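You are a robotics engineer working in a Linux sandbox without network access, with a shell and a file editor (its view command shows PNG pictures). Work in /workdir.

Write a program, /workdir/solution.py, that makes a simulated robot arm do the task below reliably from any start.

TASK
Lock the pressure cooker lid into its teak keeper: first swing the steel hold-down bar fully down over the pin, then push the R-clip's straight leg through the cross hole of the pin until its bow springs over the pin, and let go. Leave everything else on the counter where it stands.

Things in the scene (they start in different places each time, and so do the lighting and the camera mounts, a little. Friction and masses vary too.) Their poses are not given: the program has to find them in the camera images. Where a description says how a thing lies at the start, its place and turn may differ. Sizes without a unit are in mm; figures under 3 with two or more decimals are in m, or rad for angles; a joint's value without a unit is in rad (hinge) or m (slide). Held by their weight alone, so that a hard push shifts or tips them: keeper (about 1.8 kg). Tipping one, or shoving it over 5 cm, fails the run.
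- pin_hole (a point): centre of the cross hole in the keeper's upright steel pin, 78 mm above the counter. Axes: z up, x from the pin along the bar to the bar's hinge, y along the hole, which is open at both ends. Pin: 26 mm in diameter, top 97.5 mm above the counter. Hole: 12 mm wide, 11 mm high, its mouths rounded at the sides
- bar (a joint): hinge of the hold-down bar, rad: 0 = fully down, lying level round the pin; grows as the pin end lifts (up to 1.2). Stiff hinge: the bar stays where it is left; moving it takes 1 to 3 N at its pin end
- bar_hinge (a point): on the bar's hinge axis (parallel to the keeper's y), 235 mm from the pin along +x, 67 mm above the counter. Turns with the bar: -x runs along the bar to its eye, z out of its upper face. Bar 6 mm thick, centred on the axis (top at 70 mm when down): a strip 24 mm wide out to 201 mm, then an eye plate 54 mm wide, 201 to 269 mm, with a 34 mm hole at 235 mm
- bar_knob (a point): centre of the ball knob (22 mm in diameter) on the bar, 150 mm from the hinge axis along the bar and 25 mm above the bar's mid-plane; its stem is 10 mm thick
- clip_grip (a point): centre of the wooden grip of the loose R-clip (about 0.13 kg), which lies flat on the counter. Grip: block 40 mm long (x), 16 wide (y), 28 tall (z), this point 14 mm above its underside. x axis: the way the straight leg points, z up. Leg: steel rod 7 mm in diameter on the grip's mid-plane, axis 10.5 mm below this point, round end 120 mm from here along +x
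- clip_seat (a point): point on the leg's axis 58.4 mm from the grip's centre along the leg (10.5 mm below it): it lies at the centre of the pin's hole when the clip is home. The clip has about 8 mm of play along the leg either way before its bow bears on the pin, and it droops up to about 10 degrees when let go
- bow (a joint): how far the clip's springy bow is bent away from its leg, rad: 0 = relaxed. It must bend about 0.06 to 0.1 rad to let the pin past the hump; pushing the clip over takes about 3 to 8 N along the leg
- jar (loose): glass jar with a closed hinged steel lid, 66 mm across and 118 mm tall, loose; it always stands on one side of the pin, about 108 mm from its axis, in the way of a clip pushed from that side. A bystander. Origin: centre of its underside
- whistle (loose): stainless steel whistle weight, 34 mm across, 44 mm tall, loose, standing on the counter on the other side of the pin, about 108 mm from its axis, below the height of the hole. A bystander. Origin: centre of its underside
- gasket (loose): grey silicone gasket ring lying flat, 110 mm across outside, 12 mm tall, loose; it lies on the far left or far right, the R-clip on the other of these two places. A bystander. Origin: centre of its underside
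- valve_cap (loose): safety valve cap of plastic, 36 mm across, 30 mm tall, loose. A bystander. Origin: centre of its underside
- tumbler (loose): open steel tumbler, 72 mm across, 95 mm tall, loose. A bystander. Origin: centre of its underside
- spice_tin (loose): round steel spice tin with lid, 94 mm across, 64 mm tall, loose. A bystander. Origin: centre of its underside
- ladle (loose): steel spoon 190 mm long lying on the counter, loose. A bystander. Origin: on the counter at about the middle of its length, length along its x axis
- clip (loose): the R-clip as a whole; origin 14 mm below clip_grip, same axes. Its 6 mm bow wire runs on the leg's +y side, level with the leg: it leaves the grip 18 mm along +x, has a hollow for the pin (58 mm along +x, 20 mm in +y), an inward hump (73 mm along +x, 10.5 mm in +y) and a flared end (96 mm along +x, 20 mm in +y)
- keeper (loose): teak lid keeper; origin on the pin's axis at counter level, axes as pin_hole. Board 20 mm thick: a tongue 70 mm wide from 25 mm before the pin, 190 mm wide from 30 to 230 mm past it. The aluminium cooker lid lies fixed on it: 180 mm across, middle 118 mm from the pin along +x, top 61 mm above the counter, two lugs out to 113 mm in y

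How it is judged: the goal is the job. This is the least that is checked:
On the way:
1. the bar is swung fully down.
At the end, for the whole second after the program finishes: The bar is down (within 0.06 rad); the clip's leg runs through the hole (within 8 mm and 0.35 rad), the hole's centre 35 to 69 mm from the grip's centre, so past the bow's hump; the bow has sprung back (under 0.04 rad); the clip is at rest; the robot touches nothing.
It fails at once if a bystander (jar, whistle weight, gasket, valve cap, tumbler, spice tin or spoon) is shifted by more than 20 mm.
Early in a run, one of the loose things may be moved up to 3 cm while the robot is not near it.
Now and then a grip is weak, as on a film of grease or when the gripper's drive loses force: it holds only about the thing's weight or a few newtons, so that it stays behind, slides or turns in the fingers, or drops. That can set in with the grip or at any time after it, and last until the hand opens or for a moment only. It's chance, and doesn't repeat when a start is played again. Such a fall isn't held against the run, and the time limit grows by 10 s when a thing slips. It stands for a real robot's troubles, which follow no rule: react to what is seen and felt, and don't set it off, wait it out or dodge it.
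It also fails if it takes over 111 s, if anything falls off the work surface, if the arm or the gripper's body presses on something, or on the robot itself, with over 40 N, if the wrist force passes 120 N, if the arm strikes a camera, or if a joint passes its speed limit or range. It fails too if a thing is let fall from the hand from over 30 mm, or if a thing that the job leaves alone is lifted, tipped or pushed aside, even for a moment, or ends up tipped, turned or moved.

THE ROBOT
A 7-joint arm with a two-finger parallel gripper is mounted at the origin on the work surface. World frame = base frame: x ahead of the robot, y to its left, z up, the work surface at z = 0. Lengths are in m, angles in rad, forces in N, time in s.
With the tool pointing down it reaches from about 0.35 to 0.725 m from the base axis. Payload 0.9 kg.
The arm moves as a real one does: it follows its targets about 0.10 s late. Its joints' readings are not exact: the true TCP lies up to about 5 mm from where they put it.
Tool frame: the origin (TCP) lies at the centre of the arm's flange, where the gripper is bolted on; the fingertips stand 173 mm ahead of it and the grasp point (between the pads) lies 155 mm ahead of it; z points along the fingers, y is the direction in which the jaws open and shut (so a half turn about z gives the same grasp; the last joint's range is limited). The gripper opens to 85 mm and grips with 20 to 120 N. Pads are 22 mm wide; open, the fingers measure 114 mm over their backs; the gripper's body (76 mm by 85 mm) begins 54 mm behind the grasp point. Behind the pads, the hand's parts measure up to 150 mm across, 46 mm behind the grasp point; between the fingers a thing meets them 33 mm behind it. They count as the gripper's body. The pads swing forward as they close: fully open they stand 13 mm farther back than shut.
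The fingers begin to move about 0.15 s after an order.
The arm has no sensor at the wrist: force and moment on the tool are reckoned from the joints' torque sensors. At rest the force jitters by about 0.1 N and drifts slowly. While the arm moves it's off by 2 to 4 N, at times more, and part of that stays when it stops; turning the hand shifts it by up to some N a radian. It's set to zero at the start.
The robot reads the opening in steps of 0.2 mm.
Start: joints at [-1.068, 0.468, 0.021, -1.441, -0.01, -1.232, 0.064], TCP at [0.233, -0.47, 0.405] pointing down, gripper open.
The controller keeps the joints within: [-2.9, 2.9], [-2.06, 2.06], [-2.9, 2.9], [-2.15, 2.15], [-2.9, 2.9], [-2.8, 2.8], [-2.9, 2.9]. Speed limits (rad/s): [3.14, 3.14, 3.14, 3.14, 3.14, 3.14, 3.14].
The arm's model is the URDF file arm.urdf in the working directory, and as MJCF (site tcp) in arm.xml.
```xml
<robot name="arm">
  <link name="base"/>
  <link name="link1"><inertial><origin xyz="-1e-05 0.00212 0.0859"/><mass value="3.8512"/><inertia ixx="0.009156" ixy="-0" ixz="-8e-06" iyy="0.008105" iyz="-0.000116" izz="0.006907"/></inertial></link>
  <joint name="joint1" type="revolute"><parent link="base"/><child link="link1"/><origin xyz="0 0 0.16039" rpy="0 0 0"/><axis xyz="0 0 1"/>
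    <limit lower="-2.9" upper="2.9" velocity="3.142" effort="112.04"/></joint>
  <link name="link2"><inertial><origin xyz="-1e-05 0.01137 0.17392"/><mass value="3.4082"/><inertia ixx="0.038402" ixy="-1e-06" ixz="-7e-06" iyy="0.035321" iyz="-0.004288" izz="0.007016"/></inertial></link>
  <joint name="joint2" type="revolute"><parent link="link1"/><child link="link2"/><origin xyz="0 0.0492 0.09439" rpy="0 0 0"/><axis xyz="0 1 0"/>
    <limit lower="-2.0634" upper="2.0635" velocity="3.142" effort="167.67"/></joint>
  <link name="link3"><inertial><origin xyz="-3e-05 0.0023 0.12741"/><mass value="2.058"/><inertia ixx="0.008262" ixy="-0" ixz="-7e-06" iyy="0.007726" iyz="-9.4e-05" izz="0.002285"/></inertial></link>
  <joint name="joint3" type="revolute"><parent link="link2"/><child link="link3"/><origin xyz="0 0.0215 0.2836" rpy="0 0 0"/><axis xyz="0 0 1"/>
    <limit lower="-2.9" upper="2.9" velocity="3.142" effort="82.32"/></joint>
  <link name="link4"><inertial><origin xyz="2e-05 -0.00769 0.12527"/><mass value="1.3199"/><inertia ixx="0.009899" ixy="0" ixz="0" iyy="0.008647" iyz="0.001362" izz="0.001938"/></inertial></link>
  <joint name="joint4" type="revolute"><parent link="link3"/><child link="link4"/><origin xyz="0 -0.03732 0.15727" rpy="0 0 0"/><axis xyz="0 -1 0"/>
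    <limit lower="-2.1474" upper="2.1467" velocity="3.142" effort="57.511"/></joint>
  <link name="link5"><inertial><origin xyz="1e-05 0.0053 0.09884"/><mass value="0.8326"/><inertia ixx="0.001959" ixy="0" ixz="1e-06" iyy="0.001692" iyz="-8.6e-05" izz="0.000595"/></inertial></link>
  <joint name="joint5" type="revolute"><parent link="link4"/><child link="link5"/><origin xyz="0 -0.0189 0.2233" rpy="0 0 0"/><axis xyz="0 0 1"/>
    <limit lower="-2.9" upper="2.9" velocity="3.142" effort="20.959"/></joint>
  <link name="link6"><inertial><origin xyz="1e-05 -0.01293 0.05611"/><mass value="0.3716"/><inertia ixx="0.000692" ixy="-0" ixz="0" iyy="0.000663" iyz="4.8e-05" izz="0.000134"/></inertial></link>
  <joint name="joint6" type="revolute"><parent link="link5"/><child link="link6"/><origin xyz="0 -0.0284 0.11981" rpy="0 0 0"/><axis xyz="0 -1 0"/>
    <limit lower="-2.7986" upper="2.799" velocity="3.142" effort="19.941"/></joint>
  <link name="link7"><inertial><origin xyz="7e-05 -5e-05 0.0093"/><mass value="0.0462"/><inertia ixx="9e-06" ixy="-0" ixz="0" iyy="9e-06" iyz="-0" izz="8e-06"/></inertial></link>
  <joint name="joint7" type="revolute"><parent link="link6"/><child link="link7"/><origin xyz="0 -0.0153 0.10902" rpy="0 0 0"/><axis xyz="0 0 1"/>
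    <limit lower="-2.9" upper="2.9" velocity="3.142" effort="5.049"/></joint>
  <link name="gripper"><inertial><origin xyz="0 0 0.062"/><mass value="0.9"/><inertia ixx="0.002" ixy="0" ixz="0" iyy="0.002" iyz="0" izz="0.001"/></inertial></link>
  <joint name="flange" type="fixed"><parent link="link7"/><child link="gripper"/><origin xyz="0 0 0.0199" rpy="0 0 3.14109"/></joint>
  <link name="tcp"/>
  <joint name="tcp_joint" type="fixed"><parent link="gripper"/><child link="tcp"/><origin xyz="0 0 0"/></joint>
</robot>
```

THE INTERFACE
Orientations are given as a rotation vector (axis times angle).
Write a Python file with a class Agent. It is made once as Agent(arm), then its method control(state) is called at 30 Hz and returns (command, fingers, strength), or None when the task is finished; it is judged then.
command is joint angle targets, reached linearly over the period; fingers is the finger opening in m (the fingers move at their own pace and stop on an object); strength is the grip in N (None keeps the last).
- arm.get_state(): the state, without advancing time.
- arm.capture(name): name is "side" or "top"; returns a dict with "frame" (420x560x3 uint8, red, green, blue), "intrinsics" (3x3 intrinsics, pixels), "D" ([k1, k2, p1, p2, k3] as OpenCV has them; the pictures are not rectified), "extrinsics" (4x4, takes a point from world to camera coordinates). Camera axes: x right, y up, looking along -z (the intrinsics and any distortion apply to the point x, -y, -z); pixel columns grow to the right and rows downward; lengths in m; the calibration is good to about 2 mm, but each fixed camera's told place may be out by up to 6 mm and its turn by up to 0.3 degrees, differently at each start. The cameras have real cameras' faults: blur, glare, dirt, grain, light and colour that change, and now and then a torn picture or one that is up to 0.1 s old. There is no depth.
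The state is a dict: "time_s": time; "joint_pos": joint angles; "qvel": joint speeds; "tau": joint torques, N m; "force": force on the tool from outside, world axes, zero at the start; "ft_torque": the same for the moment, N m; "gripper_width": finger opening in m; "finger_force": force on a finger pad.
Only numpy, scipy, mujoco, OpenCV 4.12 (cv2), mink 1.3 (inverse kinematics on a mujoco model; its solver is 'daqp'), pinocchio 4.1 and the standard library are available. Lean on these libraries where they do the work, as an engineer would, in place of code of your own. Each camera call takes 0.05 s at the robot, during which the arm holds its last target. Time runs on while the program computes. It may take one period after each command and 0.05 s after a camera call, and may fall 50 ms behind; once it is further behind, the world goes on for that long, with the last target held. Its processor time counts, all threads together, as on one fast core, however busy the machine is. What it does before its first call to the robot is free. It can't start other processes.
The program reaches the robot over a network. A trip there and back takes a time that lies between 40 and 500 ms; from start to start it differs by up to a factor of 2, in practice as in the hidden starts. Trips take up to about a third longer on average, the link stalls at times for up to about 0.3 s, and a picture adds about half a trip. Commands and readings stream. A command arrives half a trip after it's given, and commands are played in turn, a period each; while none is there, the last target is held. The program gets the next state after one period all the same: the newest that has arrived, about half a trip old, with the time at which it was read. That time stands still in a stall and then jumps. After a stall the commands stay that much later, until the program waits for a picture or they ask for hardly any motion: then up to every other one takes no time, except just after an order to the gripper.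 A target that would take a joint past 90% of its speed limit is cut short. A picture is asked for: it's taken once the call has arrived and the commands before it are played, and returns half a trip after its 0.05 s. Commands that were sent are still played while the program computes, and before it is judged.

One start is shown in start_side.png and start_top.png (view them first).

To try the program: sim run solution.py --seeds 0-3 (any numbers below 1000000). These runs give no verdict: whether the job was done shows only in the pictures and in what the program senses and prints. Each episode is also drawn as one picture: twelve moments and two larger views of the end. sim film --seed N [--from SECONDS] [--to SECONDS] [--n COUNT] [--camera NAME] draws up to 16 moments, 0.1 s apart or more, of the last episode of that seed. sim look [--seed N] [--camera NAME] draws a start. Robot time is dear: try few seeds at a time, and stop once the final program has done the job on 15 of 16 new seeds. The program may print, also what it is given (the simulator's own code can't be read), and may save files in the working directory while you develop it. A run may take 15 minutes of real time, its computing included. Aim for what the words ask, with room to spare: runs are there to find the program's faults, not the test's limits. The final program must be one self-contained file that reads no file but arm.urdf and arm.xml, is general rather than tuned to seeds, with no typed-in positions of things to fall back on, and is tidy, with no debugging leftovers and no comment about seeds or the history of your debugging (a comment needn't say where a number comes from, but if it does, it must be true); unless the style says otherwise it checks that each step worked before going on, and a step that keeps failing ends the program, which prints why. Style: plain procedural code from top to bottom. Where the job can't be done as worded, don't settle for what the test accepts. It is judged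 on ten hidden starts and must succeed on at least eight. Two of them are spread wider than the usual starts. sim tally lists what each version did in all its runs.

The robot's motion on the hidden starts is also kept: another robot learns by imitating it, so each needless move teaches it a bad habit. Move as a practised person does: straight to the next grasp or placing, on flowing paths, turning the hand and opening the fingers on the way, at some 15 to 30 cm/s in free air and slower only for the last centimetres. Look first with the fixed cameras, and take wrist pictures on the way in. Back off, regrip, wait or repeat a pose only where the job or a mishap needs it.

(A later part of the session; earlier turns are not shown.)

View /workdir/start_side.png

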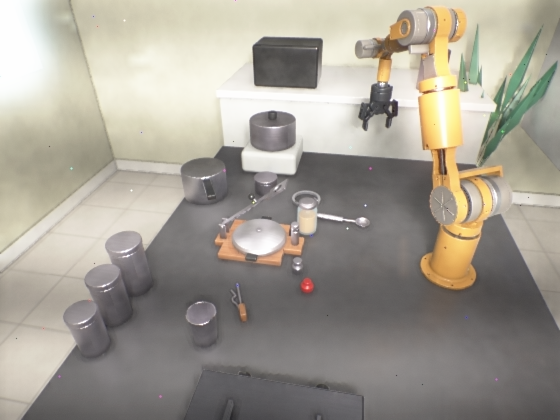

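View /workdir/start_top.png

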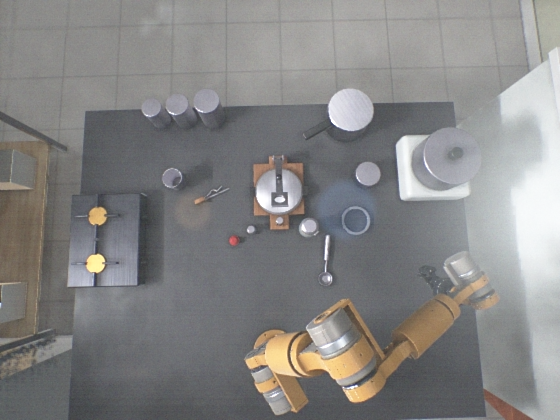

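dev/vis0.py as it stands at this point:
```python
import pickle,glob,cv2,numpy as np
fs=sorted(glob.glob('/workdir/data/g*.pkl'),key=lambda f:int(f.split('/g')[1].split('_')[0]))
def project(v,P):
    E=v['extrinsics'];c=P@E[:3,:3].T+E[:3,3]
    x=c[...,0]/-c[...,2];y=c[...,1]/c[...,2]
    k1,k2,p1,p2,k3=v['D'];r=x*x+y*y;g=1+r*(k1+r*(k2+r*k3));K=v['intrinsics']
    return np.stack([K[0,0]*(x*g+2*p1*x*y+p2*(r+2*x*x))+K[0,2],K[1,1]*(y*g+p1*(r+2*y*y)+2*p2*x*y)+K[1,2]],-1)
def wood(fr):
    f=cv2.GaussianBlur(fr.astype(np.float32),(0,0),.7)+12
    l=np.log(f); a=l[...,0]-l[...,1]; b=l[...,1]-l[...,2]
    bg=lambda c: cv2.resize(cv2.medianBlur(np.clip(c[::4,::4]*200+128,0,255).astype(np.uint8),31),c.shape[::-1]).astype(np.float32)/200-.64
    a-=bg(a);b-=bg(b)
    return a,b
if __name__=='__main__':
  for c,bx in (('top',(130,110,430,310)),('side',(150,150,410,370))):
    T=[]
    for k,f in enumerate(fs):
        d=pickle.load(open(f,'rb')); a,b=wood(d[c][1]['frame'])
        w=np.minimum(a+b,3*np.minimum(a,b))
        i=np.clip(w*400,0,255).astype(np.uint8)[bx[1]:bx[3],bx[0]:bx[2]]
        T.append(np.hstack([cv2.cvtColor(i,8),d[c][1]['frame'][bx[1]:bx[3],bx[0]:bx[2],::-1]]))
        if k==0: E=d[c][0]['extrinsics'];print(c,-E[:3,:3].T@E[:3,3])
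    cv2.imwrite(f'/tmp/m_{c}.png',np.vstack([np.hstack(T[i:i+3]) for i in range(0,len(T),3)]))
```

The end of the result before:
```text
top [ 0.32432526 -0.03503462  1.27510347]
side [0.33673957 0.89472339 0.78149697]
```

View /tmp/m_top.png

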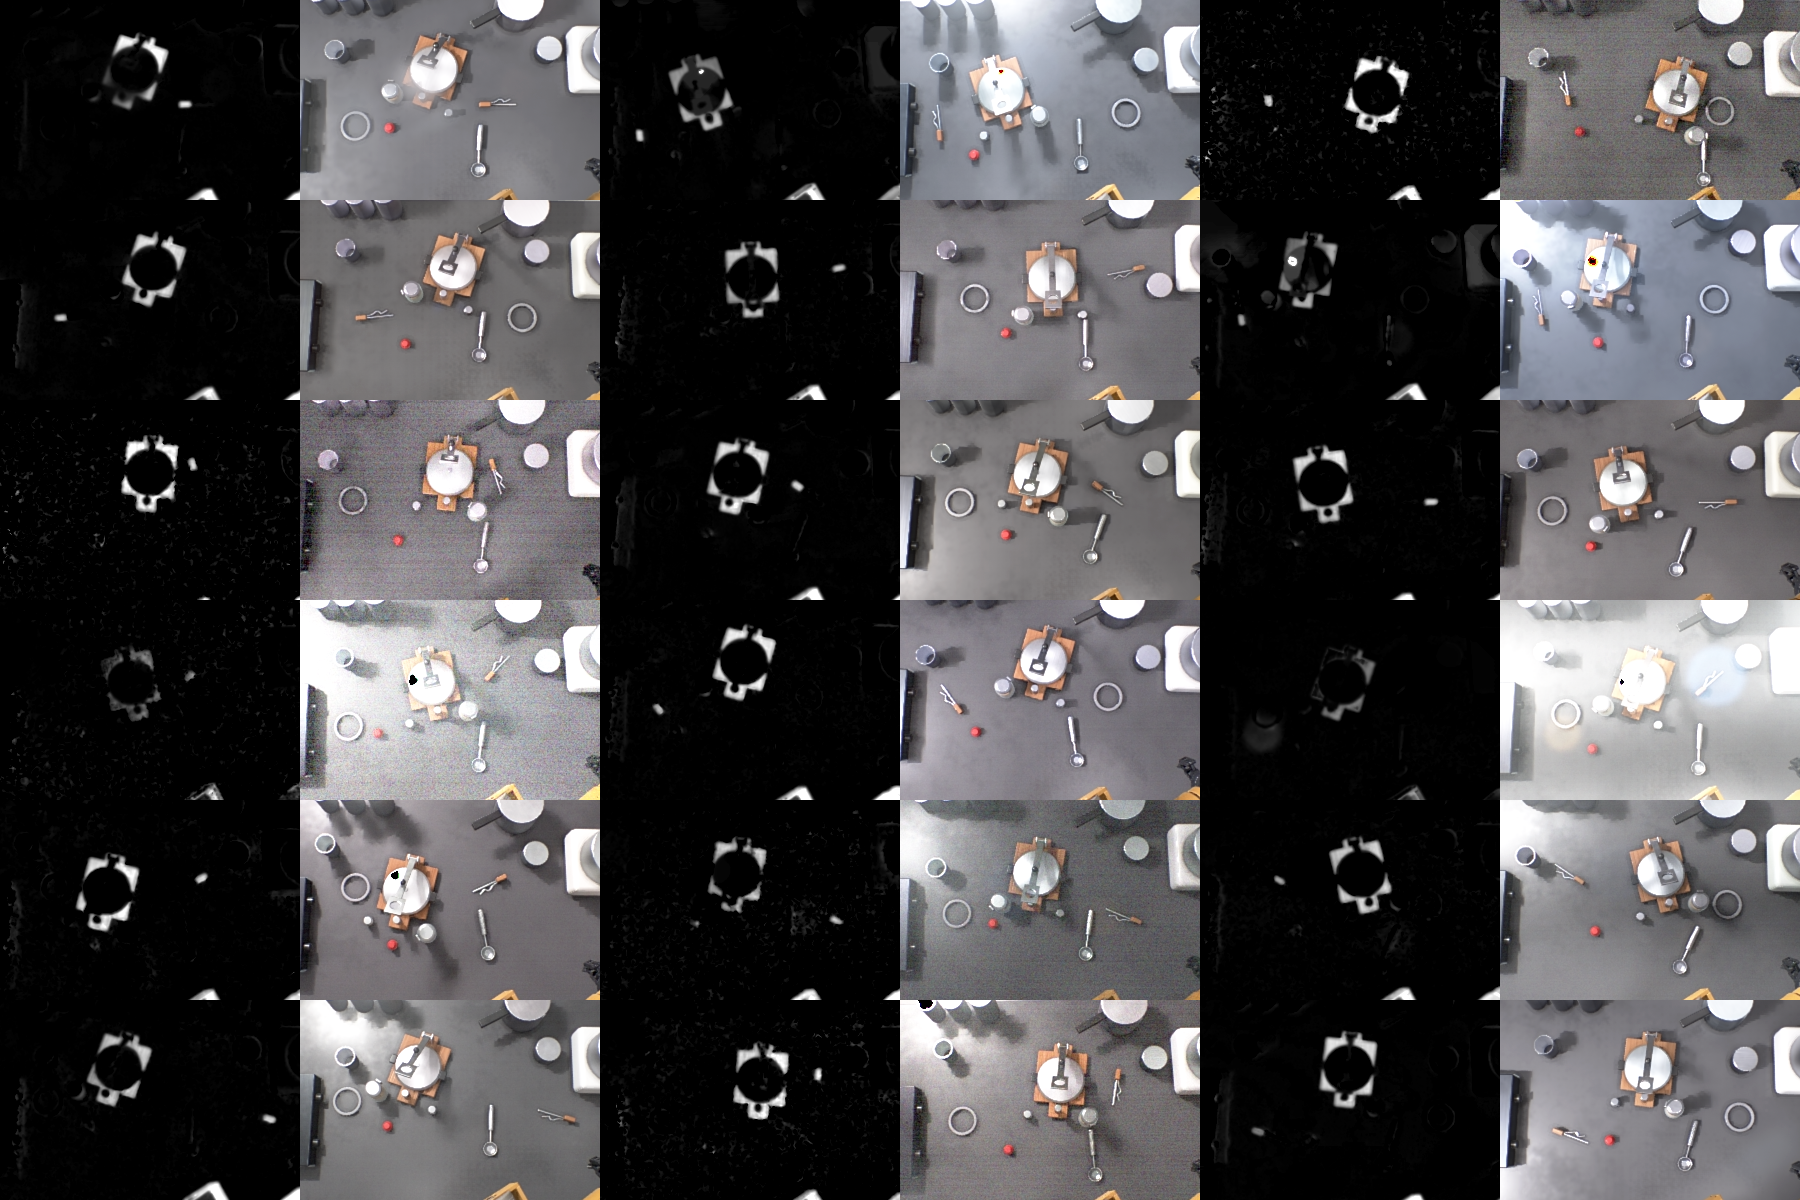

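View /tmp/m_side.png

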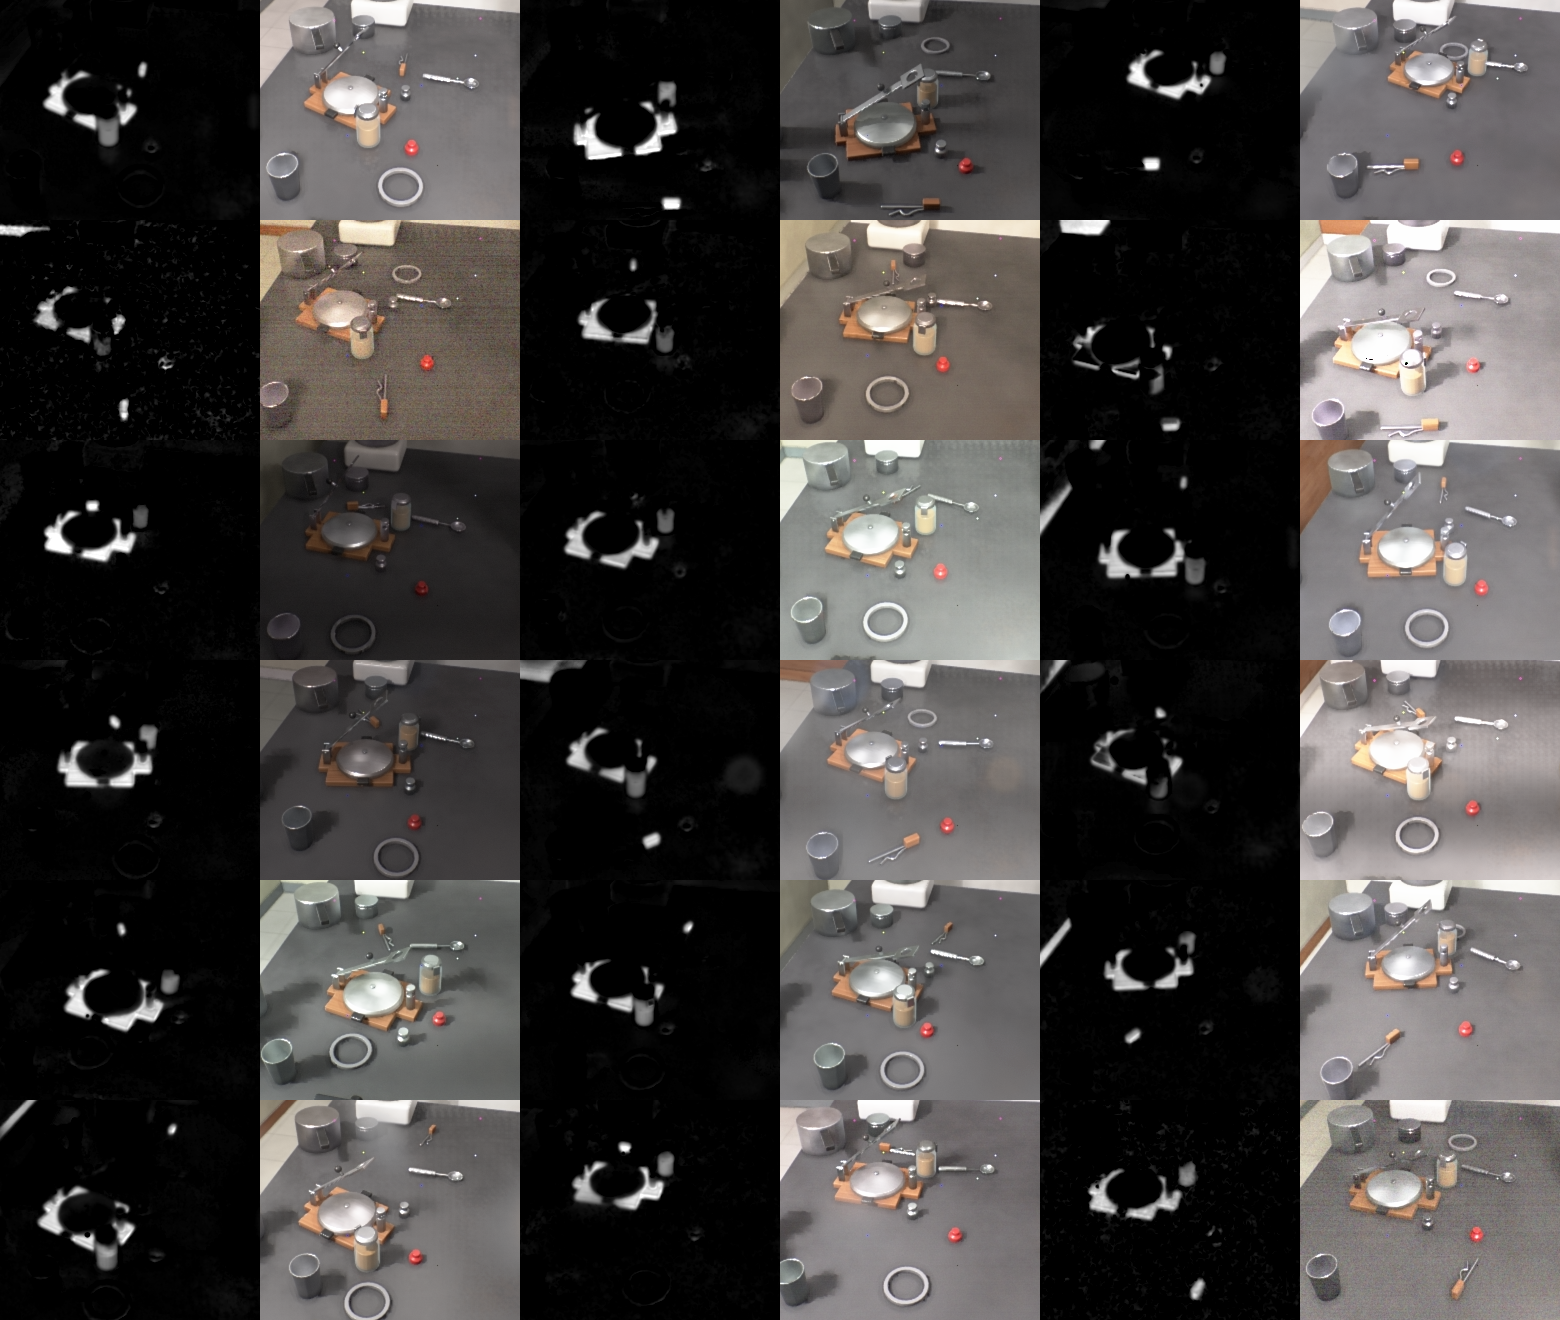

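```bash
cd /workdir; cat > dev/vis.py <<'E'
import cv2
import numpy as np
from scipy.optimize import minimize
from scipy.spatial.transform import Rotation

cv2.setNumThreads(1)

# ---- Sizes of the things, in m, in their own frames ----
HOLE_Z = 0.078
PIN_RADIUS = 0.013
HINGE = np.array([0.235, 0.0, 0.067])
BAR_HALF_THICKNESS = 0.003
BOARD_TOP = 0.020
BOARD = [(-0.025, -0.035), (0.030, -0.035), (0.030, -0.095), (0.230, -0.095),
         (0.230, 0.095), (0.030, 0.095), (0.030, 0.035), (-0.025, 0.035)]
LID_X, LID_RADIUS = 0.118, 0.090
JAR_DISTANCE, JAR_RADIUS, JAR_HEIGHT = 0.108, 0.033, 0.118
GRIP_HALF = np.array([0.020, 0.008, 0.014])
LEG_Z, LEG_TIP, SEAT = 0.0035, 0.120, 0.0584
BOW = [(0.020, 0.004), (0.048, 0.018), (0.058, 0.020), (0.073, 0.0105), (0.096, 0.020)]


def rot_z(yaw):
    return Rotation.from_euler("z", yaw).as_matrix()


def place(points, poses):
    """Points (n, 3) of a thing at poses (..., 3) = x, y, yaw, in the world: (..., n, 3)."""
    poses = np.asarray(poses, float)[..., None, :]
    c, s = np.cos(poses[..., 2]), np.sin(poses[..., 2])
    x, y, z = np.asarray(points, float).T
    return np.stack([poses[..., 0] + c * x - s * y, poses[..., 1] + s * x + c * y, z + 0 * c], -1)


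def along(corners, z, step):
    """Evenly spaced points on a level polyline, and its direction at each."""
    points, directions = [], []
    for a, b in zip(np.array(corners[:-1]), np.array(corners[1:])):
        length = np.linalg.norm(b - a)
        n = max(1, round(length / step))
        points += [[*(a + (b - a) * (i + 0.5) / n), z] for i in range(n)]
        directions += [[*((b - a) / length), 0.0]] * n
    return np.array(points), np.array(directions)


def grid(*axes):
    return np.stack(np.meshgrid(*axes, indexing="ij"), -1).reshape(-1, len(axes))


def take_view(shot, shift=(0.0, 0.0)):
    rgb = shot["frame"].astype(np.float32)
    red, green, blue = cv2.split(np.log(cv2.GaussianBlur(rgb, (0, 0), 0.7) + 12))
    warm, yellow = red - green, green - blue
    for tint in (warm, yellow):
        small = np.clip(cv2.resize(tint, None, fx=0.25, fy=0.25, interpolation=cv2.INTER_AREA) * 200 + 128, 0, 255)
        tint -= (cv2.resize(cv2.medianBlur(small.astype(np.uint8), 31), tint.shape[::-1]).astype(np.float32) - 127.5) / 200
    wood = np.clip(warm + yellow - 3 * np.maximum(warm - yellow - 0.25, 0), -0.1, 0.7)
    grey8 = cv2.cvtColor(shot["frame"], cv2.COLOR_RGB2GRAY)
    grey = np.log(cv2.GaussianBlur(grey8.astype(np.float32), (0, 0), 0.6) + 20)
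    wire = np.abs(grey - np.log(cv2.medianBlur(grey8, 11).astype(np.float32) + 20))
    to_camera = shot["extrinsics"]
    turn = to_camera[:3, :3]
    return {"wood": wood, "grey": grey, "wire": np.tanh(wire / 0.25), "K": shot["intrinsics"], "D": shot["D"], "turn": turn,
            "eye": -turn.T @ to_camera[:3, 3] + [*shift, 0.0]}


def project(view, points):
    p = ((points - view["eye"]) @ view["turn"].T).astype(np.float32)
    x, y = -p[..., 0] / p[..., 2], p[..., 1] / p[..., 2]
    k1, k2, p1, p2, k3 = map(float, view["D"])
    (fx, _, cx), (_, fy, cy), _ = view["K"].tolist()
    r = x * x + y * y
    gain = 1 + r * (k1 + r * (k2 + r * k3))
    return np.stack([fx * (x * gain + 2 * p1 * x * y + p2 * (r + 2 * x * x)) + cx,
                     fy * (y * gain + 2 * p2 * x * y + p1 * (r + 2 * y * y)) + cy], -1)


def read(image, pixels):
    flat = pixels.reshape(-1, pixels.shape[-2], 2).astype(np.float32)
    return cv2.remap(image, flat, None, cv2.INTER_LINEAR).reshape(pixels.shape[:-1])


def sample(view, layer, points):
    return read(view[layer], project(view, points))


def edge_step(view, layer, points, ahead, reach=1.2):
    """Step of a layer across an edge that runs from points to ahead, and the step along it."""
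    pixels = project(view, points)
    tangent = project(view, ahead) - pixels
    tangent *= reach / (np.linalg.norm(tangent, axis=-1, keepdims=True) + 1e-9)
    normal = tangent[..., ::-1] * [1, -1]
    image = view[layer]
    return (read(image, pixels + normal) - read(image, pixels - normal),
            read(image, pixels + tangent) - read(image, pixels - tangent))


def climb(score, start, steps, rounds):
    """Best parameters near start, on ever finer grids; score takes many parameter sets at once."""
    best, offsets = np.array(start, float), grid(*[np.arange(-2, 3)] * len(steps)) * steps
    for i in range(rounds):
        tries = best + offsets / 2 ** i
        scores = score(tries)
        best = tries[scores.argmax()]
    return best, scores.max()


def plan_view(view, layer, z, cell):
    xs, ys = np.arange(0.15, 0.95, cell), np.arange(-0.55, 0.55, cell)
    return sample(view, layer, grid(xs, ys, [z]).reshape(len(xs), len(ys), 3)), xs, ys


def search_keeper(views):
    cell, half = 0.006, 30
    plans = [plan_view(view, "wood", 0.015, cell) for view in views]
    _, xs, ys = plans[0]
    cells = grid(*[np.arange(-half, half + 1) * cell] * 2, [0.0])
    best = (-1, None)
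    for yaw in np.arange(-1.2, 1.21, 0.1):
        x, y, _ = place(cells, [LID_X, 0, -yaw]).T
        board = ((x > 0.03) & (x < 0.23) & (abs(y) < 0.095)) | ((x > -0.025) & (x < 0.255) & (abs(y) < 0.035))
        board &= np.hypot(x - LID_X, y) > LID_RADIUS
        shape = board.reshape(2 * half + 1, -1).astype(np.float32)
        match = cv2.matchTemplate(plans[0][0] + plans[1][0], shape, cv2.TM_CCOEFF)
        _, top, _, (j, i) = cv2.minMaxLoc(match)
        if top > best[0]:
            best = (top, [xs[i + half] - LID_X * np.cos(yaw), ys[j + half] - LID_X * np.sin(yaw), yaw])
    return np.array(best[1])


def fit_keeper(view, guess):
    points, directions = along(BOARD + BOARD[:1], BOARD_TOP, 0.006)
    outward = np.cross(directions, [0, 0, 1])
    facing = np.sum((outward @ rot_z(guess[2]).T) * (view["eye"] - place(points, guess)), 1) > 0
    points[facing, 2] = 0.0
    bare = (abs(points[:, 0] - LID_X) > 0.035) & (abs(points[:, 1]) > 0.034) | (points[:, 0] < 0)
    points, directions = points[bare], directions[bare]
    centre = np.array([LID_X, 0, 0])

    def score(poses):
        across, _ = edge_step(view, "wood", place(points - centre, poses), place(points + 0.002 * directions - centre, poses))
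        return np.maximum(across, 0).mean(-1)

    pose, strength = climb(score, [*place([centre], guess)[0, :2], guess[2]], [0.005, 0.005, 0.04], 6)
    return np.array([*place([-centre], pose)[0, :2], pose[2]]), strength


def on_bar(reach, lift, angle, y=0.0):
    """Keeper coordinates of a point reach from the hinge and lift above the bar's mid-plane."""
    c, s = np.cos(angle), np.sin(angle)
    return HINGE + np.stack(np.broadcast_arrays(lift * s - reach * c, y, lift * c + reach * s), -1)


def bar_scores(views, keeper, angles):
    outline = [(0.03, 0.012), (0.201, 0.012), (0.201, 0.027), (0.269, 0.027),
               (0.269, -0.027), (0.201, -0.027), (0.201, -0.012), (0.03, -0.012)]
    eye = [(0.235 + 0.017 * np.cos(a), 0.017 * np.sin(a)) for a in np.linspace(0, 2 * np.pi, 17)]
    points, directions = map(np.vstack, zip(along(outline, 0, 0.005), along(eye, 0, 0.005)))
    total = 0
    for view in views:
        here, ahead = [on_bar(p[:, 0], 0.0, angles[:, None], p[:, 1]) @ rot_z(keeper[2]).T + [*keeper[:2], 0]
                       for p in (points, points + 0.002 * directions)]
        across, lengthwise = edge_step(view, "grey", here, ahead)
        total = total + (np.tanh(abs(across) / 0.15) - np.tanh(abs(lengthwise) / 0.15)).mean(-1)
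    return total


def jar_scores(views, keeper):
    out=[]
    for side in (1,-1):
        spots = place([[-JAR_DISTANCE*np.sin(a), side*JAR_DISTANCE*np.cos(a), 0] for a in np.arange(-0.3,0.6,0.04)], keeper)
        spots = np.vstack([spots+[*(d*side*rot_z(keeper[2])[:2,1]),0] for d in (-.01,-.005,0,.005,.01)])
        ring=np.linspace(0,2*np.pi,24,endpoint=False)
        lid=lambda r,a:np.stack([r*np.cos(a),r*np.sin(a),0*a+JAR_HEIGHT-.008],-1)
        tot=[]
        for view in views:
            ac,le=edge_step(view,"grey",spots[:,None]+lid(.028,ring),spots[:,None]+lid(.028,ring+.1))
            tot.append((np.tanh(abs(ac)/.15)-np.tanh(abs(le)/.15)).mean(-1))
        body=grid([-.02,0,.02],[0],[.02,.035,.05,.065])
        tot.append(np.median(sample(views[1],"wood",spots[:,None]+body),-1)*3)
        tot=np.array(tot);i=tot.sum(0).argmax()
        out.append((tot.sum(0)[i],tot[:,i],(spots[i]-[*keeper[:2],0])@rot_z(keeper[2])))
    return out


def clip_model():
    block = grid(np.linspace(-0.016, 0.016, 5), [-0.004, 0.004], [0.010, 0.026])
    leg, _ = along([(0.024, 0), (LEG_TIP - 0.002, 0)], LEG_Z, 0.005)
    bow, _ = along(BOW[1:], LEG_Z, 0.008)
    halo = np.vstack([leg[::2] - [0, 0.010, 0], bow + [0, 0.011, 0], leg[-2:] + [0, 0.010, 0], leg[-2:] + [0.016, 0, 0]])
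    rim = along([(-0.027, -0.015), (0.027, -0.015), (0.027, 0.015), (-0.027, 0.015), (-0.027, -0.015)], 0.02, 0.012)[0]
    return block, rim, np.vstack([leg, bow]), halo


def clip_score(views, poses, detail=False):
    block, rim, wire, halo = [place(part, poses) for part in CLIP]
    s=[]
    for view in views:
        s+=[sample(view, "wood", block).mean(-1) - sample(view, "wood", rim).mean(-1),
            sample(view, "wire", wire).mean(-1) - sample(view, "wire", halo).mean(-1)]
    return np.array(s) if detail else sum(s)

CLIP = clip_model()

def find_clip(views, keeper):
    cell = 0.004
    plans = [plan_view(view, "wood", 0.018, cell) for view in views]
    _, xs, ys = plans[0]
    wood = plans[0][0] + plans[1][0]
    blobs = cv2.GaussianBlur(wood, (0, 0), 2) - cv2.GaussianBlur(wood, (0, 0), 6)
    cells = grid(xs, ys, [0.0])
    x, y, _ = ((cells - [*keeper[:2], 0]) @ rot_z(keeper[2])).T
    taken = ((x > 0.02) & (x < 0.265) & (abs(y) < 0.105)) | ((x > -0.035) & (x < 0.04) & (abs(y) < 0.045))
    radius = np.hypot(cells[:, 0], cells[:, 1])
    blobs[(taken | (radius < 0.28) | (radius > 0.80)).reshape(blobs.shape)] = 0
    peaks = np.argwhere((blobs == cv2.dilate(blobs, np.ones((9, 9)))) & (blobs > 0))
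    found = []
    for i, j in sorted(peaks, key=lambda p: -blobs[tuple(p)])[:5]:
        tries = grid(xs[i] + np.array([-0.005, 0, 0.005]), ys[j] + np.array([-0.005, 0, 0.005]), np.arange(0, 2 * np.pi, 0.07))
        found.append(climb(lambda poses: clip_score(views, poses), tries[clip_score(views, tries).argmax()], [0.002, 0.002, 0.03], 3))
    return sorted(found, key=lambda f: -f[1])
E
cat > dev/tv.py <<'E'
import sys;sys.path.insert(0,'/workdir/dev')
from vis import *
import pickle,glob,time
np.set_printoptions(precision=3,suppress=True,linewidth=200)
fs=sorted(glob.glob('/workdir/data/g*.pkl'),key=lambda f:int(f.split('/g')[1].split('_')[0]))
R=[]
for k,f in enumerate(fs):
  d=pickle.load(open(f,'rb'))
  for n in (0,1):
    t0=time.time()
    vs=[take_view(d[c][n]) for c in ('top','side')]
    t1=time.time()
    g=search_keeper(vs); (a,sa),(b,sb)=[fit_keeper(v,g) for v in vs]
    K=a+(b-a)*[.5,.3,.4]
    vs[0]['eye'][:2]+=(K-a)[:2];vs[1]['eye'][:2]+=(K-b)[:2]
    t2=time.time()
    an=np.arange(0,1.3,.01);s=bar_scores(vs,K,an);i=s.argmax();sec=s[abs(an-an[i])>.12].max()
    J=jar_scores(vs,K);t3=time.time()
    C=find_clip(vs,K);t4=time.time()
    j=max(J,key=lambda j:j[0])
    print(k,K,'d',((b-a)*[1e3,1e3,57.3]).round(1),'%.2f %.2f'%(sa,sb),'bar %.2f %.2f %.2f'%(an[i],s[i],sec),'jar %.2f %.2f'%(J[0][0],J[1][0]),j[2][:2],'clip',C[0][0],'%.2f %.2f'%(C[0][1],C[1][1]),clip_score(vs,C[0][0][None],1)[:,0].round(2))
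    if n==0:
      row=[]
      for v,c in zip(vs,('top','side')):
        P=grid(np.arange(-.06,.29,.001),np.arange(-.15,.15,.001),[.02])
        row.append(cv2.remap(d[c][0]['frame'][...,::-1],project(v,place(P,K)).reshape(-1,300,2),None,cv2.INTER_CUBIC))
      P=grid(np.arange(-.04,.135,.0005),np.arange(-.04,.05,.0005),[.0035])
      for v,c in zip(vs,('top','side')):
        row.append(cv2.remap(d[c][0]['frame'][...,::-1],project(v,place(P,C[0][0])).reshape(-1,180,2),None,cv2.INTER_CUBIC)[:350])
      R.append(np.hstack(row))
print(t1-t0,t2-t1,t3-t2,t4-t3)
m=np.mean(R,0).astype(np.uint8)
cv2.polylines(m,[np.array([[(y+.15)*1000,(x+.06)*1000] for x,y in BOARD]).round().astype(np.int32)],True,(0,255,0))
for p in CLIP[2]: cv2.circle(m,(int(600+(p[1]+.04)*2000),int((p[0]+.04)*2000)),1,(0,255,0))
cv2.imwrite('/tmp/mean.png',cv2.resize(m,None,fx=2,fy=2))
E
python dev/tv.py
```

View /tmp/mean.png

```text
0 [ 0.521  0.054 -0.34 ] d [-10.9   5.7   0.9] 0.21 0.18 bar 0.89 0.79 0.32 jar 1.66 0.25 [-0.019  0.116] clip [ 0.5   -0.172  4.72 ] 1.49 0.67 [0.41 0.58 0.26 0.23]
0 [ 0.521  0.054 -0.34 ] d [-10.9   5.7   0.9] 0.21 0.18 bar 0.89 0.79 0.31 jar 1.66 0.24 [-0.019  0.116] clip [ 0.5   -0.172  4.72 ] 1.49 0.67 [0.41 0.58 0.26 0.23]
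1 [0.442 0.112 0.314] d [  4.4 -12.1  -0.2] 0.22 0.24 bar 0.57 0.79 0.36 jar 0.78 1.68 [-0.024 -0.105] clip [0.394 0.382 0.14 ] 1.92 0.87 [0.36 0.56 0.41 0.59]
1 [0.442 0.112 0.314] d [  4.2 -12.5  -0.2] 0.22 0.24 bar 0.57 0.78 0.36 jar 0.71 1.69 [-0.019 -0.101] clip [0.394 0.382 0.148] 1.89 0.87 [0.36 0.49 0.41 0.62]
2 [ 0.437 -0.113 -0.287] d [ 4.7 10.9 -0.4] 0.28 0.22 bar 0.74 0.76 0.31 jar 1.87 1.44 [0.028 0.094] clip [0.516 0.262 0.203] 1.61 0.80 [0.34 0.26 0.32 0.69]
2 [ 0.437 -0.113 -0.286] d [ 4.8 10.4 -0.5] 0.28 0.22 bar 0.74 0.78 0.30 jar 1.87 1.50 [0.019 0.101] clip [0.515 0.262 0.195] 1.67 0.78 [0.34 0.31 0.33 0.69]
3 [ 0.537  0.002 -0.3  ] d [ 1.2 -0.3  0. ] 0.24 0.14 bar 0.77 0.83 0.37 jar 1.28 0.27 [-0.024  0.115] clip [0.452 0.311 4.83 ] 1.61 0.73 [0.33 0.42 0.33 0.52]
3 [ 0.536  0.002 -0.295] d [-0.2 -1.4  0.6] 0.24 0.14 bar 0.77 0.84 0.43 jar 1.36 0.26 [-0.019  0.116] clip [0.453 0.314 4.822] 1.81 0.78 [0.37 0.52 0.37 0.55]
4 [ 0.461 -0.03   0.056] d [-3.6  4.3 -0.4] 0.22 0.13 bar 0.42 0.79 0.53 jar 1.29 0.26 [-0.019  0.106] clip [ 0.629 -0.351  1.795] 1.29 0.68 [0.33 0.45 0.22 0.29]
4 [ 0.461 -0.03   0.055] d [-3.3  3.9 -0.2] 0.22 0.13 bar 0.40 0.76 0.49 jar 1.33 0.22 [-0.019  0.106] clip [ 0.628 -0.35   1.795] 1.30 0.58 [0.34 0.47 0.22 0.28]
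5 [ 0.512  0.134 -0.155] d [-0.2  3.6  0.3] 0.21 0.12 bar 0.41 0.77 0.48 jar 1.13 0.23 [-0.019  0.106] clip [0.439 0.365 0.15 ] 1.16 0.76 [0.26 0.23 0.28 0.39]
5 [ 0.512  0.134 -0.159] d [ 0.4  4.8 -0.2] 0.21 0.11 bar 0.41 0.79 0.49 jar 1.16 0.24 [-0.024  0.11 ] clip [0.439 0.364 0.158] 1.25 0.74 [0.27 0.28 0.28 0.42]
6 [ 0.511 -0.033 -0.089] d [ 1.1  2.3 -0.1] 0.29 0.24 bar 1.20 0.56 0.50 jar 1.87 1.37 [0.032 0.108] clip [ 0.66  -0.204  3.453] 1.63 0.74 [0.36 0.63 0.23 0.41]
6 [ 0.511 -0.032 -0.094] d [2.  1.3 0.1] 0.30 0.24 bar 1.21 0.55 0.49 jar 1.81 1.47 [0.032 0.098] clip [ 0.663 -0.204  3.438] 1.59 0.69 [0.37 0.56 0.24 0.43]
7 [ 0.498  0.055 -0.192] d [2.2 6.  0.4] 0.26 0.20 bar 0.57 0.82 0.47 jar 1.38 1.46 [-0.019 -0.106] clip [ 0.578 -0.194  4.105] 1.10 0.74 [0.36 0.49 0.04 0.21]
7 [ 0.498  0.055 -0.192] d [2.2 6.  0.4] 0.26 0.20 bar 0.57 0.82 0.47 jar 1.40 1.44 [-0.019 -0.106] clip [ 0.578 -0.194  4.105] 1.11 0.73 [0.36 0.49 0.04 0.22]
8 [0.459 0.02  0.199] d [-1.9 -3.1  0.4] 0.24 0.16 bar 0.94 0.75 0.34 jar 1.80 0.30 [-0.024  0.11 ] clip [ 0.516 -0.363  1.603] 1.69 0.53 [0.37 0.73 0.2  0.39]
8 [0.459 0.02  0.199] d [-1.9 -3.1  0.4] 0.24 0.16 bar 0.94 0.74 0.33 jar 1.79 0.25 [-0.024  0.11 ] clip [ 0.516 -0.363  1.603] 1.69 0.54 [0.37 0.74 0.19 0.39]
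9 [0.477 0.011 0.193] d [-9.4 12.7  0. ] 0.13 0.22 bar 0.81 0.60 0.31 jar 1.01 1.51 [-0.015 -0.107] clip [ 0.614 -0.189  5.505] 0.80 0.73 [0.18 0.35 0.18 0.09]
9 [0.477 0.011 0.189] d [-9.5 12.4  0.4] 0.13 0.21 bar 0.81 0.61 0.29 jar 1.08 1.45 [-0.015 -0.107] clip [ 0.614 -0.187  5.493] 0.85 0.64 [0.2  0.37 0.18 0.1 ]
10 [ 0.525  0.013 -0.245] d [-0.1  8.9  0.2] 0.27 0.14 bar 0.69 0.92 0.42 jar 1.59 0.39 [-0.024  0.115] clip [0.451 0.302 0.685] 1.80 0.62 [0.32 0.62 0.29 0.56]
10 [ 0.525  0.013 -0.245] d [-0.1  8.9  0.2] 0.28 0.14 bar 0.69 0.93 0.43 jar 1.59 0.37 [-0.024  0.115] clip [0.451 0.301 0.685] 1.79 0.63 [0.32 0.6  0.29 0.58]
11 [ 0.481  0.044 -0.327] d [15.8 -2.1  0.4] 0.11 0.14 bar 0.44 0.57 0.23 jar 1.33 0.17 [-0.019  0.106] clip [ 0.56  -0.216  5.39 ] 0.62 0.57 [0.08 0.09 0.19 0.26]
11 [ 0.481  0.044 -0.327] d [16.  -1.3  0.4] 0.11 0.12 bar 0.44 0.60 0.25 jar 1.09 0.20 [0.028 0.109] clip [ 0.56  -0.216  5.39 ] 0.67 0.56 [0.09 0.08 0.19 0.32]
12 [ 0.433  0.146 -0.229] d [ 5.3 -5.   1. ] 0.28 0.23 bar 0.58 0.86 0.37 jar 1.78 1.70 [0.032 0.098] clip [ 0.603 -0.235  2.015] 1.70 0.75 [0.37 0.62 0.26 0.46]
12 [ 0.433  0.146 -0.227] d [ 5.7 -4.6  0.8] 0.28 0.23 bar 0.58 0.87 0.36 jar 1.78 1.69 [0.028 0.094] clip [ 0.603 -0.235  2.015] 1.69 0.77 [0.37 0.61 0.25 0.46]
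13 [ 0.498  0.039 -0.172] d [-8.7 -7.4 -0.1] 0.22 0.14 bar 0.43 0.72 0.46 jar 1.96 0.29 [-0.019  0.111] clip [ 0.433 -0.35   1.158] 1.38 0.62 [0.35 0.6  0.2  0.23]
13 [ 0.498  0.038 -0.171] d [-10.   -7.9   0.4] 0.23 0.14 bar 0.44 0.67 0.48 jar 1.95 0.24 [-0.019  0.111] clip [ 0.432 -0.35   1.15 ] 1.39 0.60 [0.33 0.61 0.22 0.22]
14 [ 0.48  -0.112  0.254] d [ 3.5 -4.7 -0.1] 0.26 0.19 bar 0.77 0.93 0.45 jar 1.05 1.48 [-0.015 -0.107] clip [0.565 0.228 0.988] 1.31 0.69 [0.28 0.41 0.28 0.34]
14 [ 0.48  -0.111  0.253] d [ 3.9 -5.  -0.1] 0.26 0.19 bar 0.77 0.94 0.45 jar 1.07 1.51 [-0.015 -0.107] clip [0.565 0.228 0.988] 1.36 0.70 [0.3  0.43 0.27 0.36]
15 [ 0.514  0.144 -0.32 ] d [-2.6 -1.7  0.9] 0.26 0.20 bar 0.72 1.00 0.27 jar 2.02 0.24 [-0.019  0.111] clip [ 0.439 -0.466  1.275] 1.29 0.68 [0.37 0.54 0.19 0.18]
15 [ 0.514  0.144 -0.322] d [-2.5 -2.4  1. ] 0.26 0.20 bar 0.72 0.99 0.27 jar 2.03 0.25 [-0.019  0.111] clip [ 0.439 -0.466  1.275] 1.26 0.70 [0.37 0.54 0.19 0.17]
16 [ 0.487 -0.056 -0.104] d [10.4  0.6 -0.3] 0.29 0.22 bar 0.77 0.77 0.35 jar 1.58 1.54 [0.032 0.093] clip [ 0.624 -0.285  2.933] 1.83 0.78 [0.39 0.72 0.21 0.51]
16 [ 0.486 -0.056 -0.107] d [10.9  0.9 -0.4] 0.30 0.22 bar 0.77 0.81 0.34 jar 1.57 1.57 [-0.011 -0.107] clip [ 0.625 -0.285  2.94 ] 1.92 0.79 [0.42 0.77 0.21 0.52]
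17 [ 0.507  0.002 -0.09 ] d [  8.9 -11.7   0. ] 0.26 0.20 bar 0.51 0.80 0.57 jar 1.39 1.49 [-0.036 -0.102] clip [0.38  0.319 4.37 ] 1.62 0.78 [0.2  0.5  0.33 0.59]
17 [ 0.507  0.003 -0.091] d [  8.8 -11.3  -0.1] 0.26 0.19 bar 0.51 0.76 0.50 jar 1.30 1.58 [-0.028 -0.109] clip [0.38  0.321 4.37 ] 1.60 0.60 [0.21 0.5  0.33 0.56]
0.023369789123535156 0.026837587356567383 0.006616830825805664 0.03530097007751465
```

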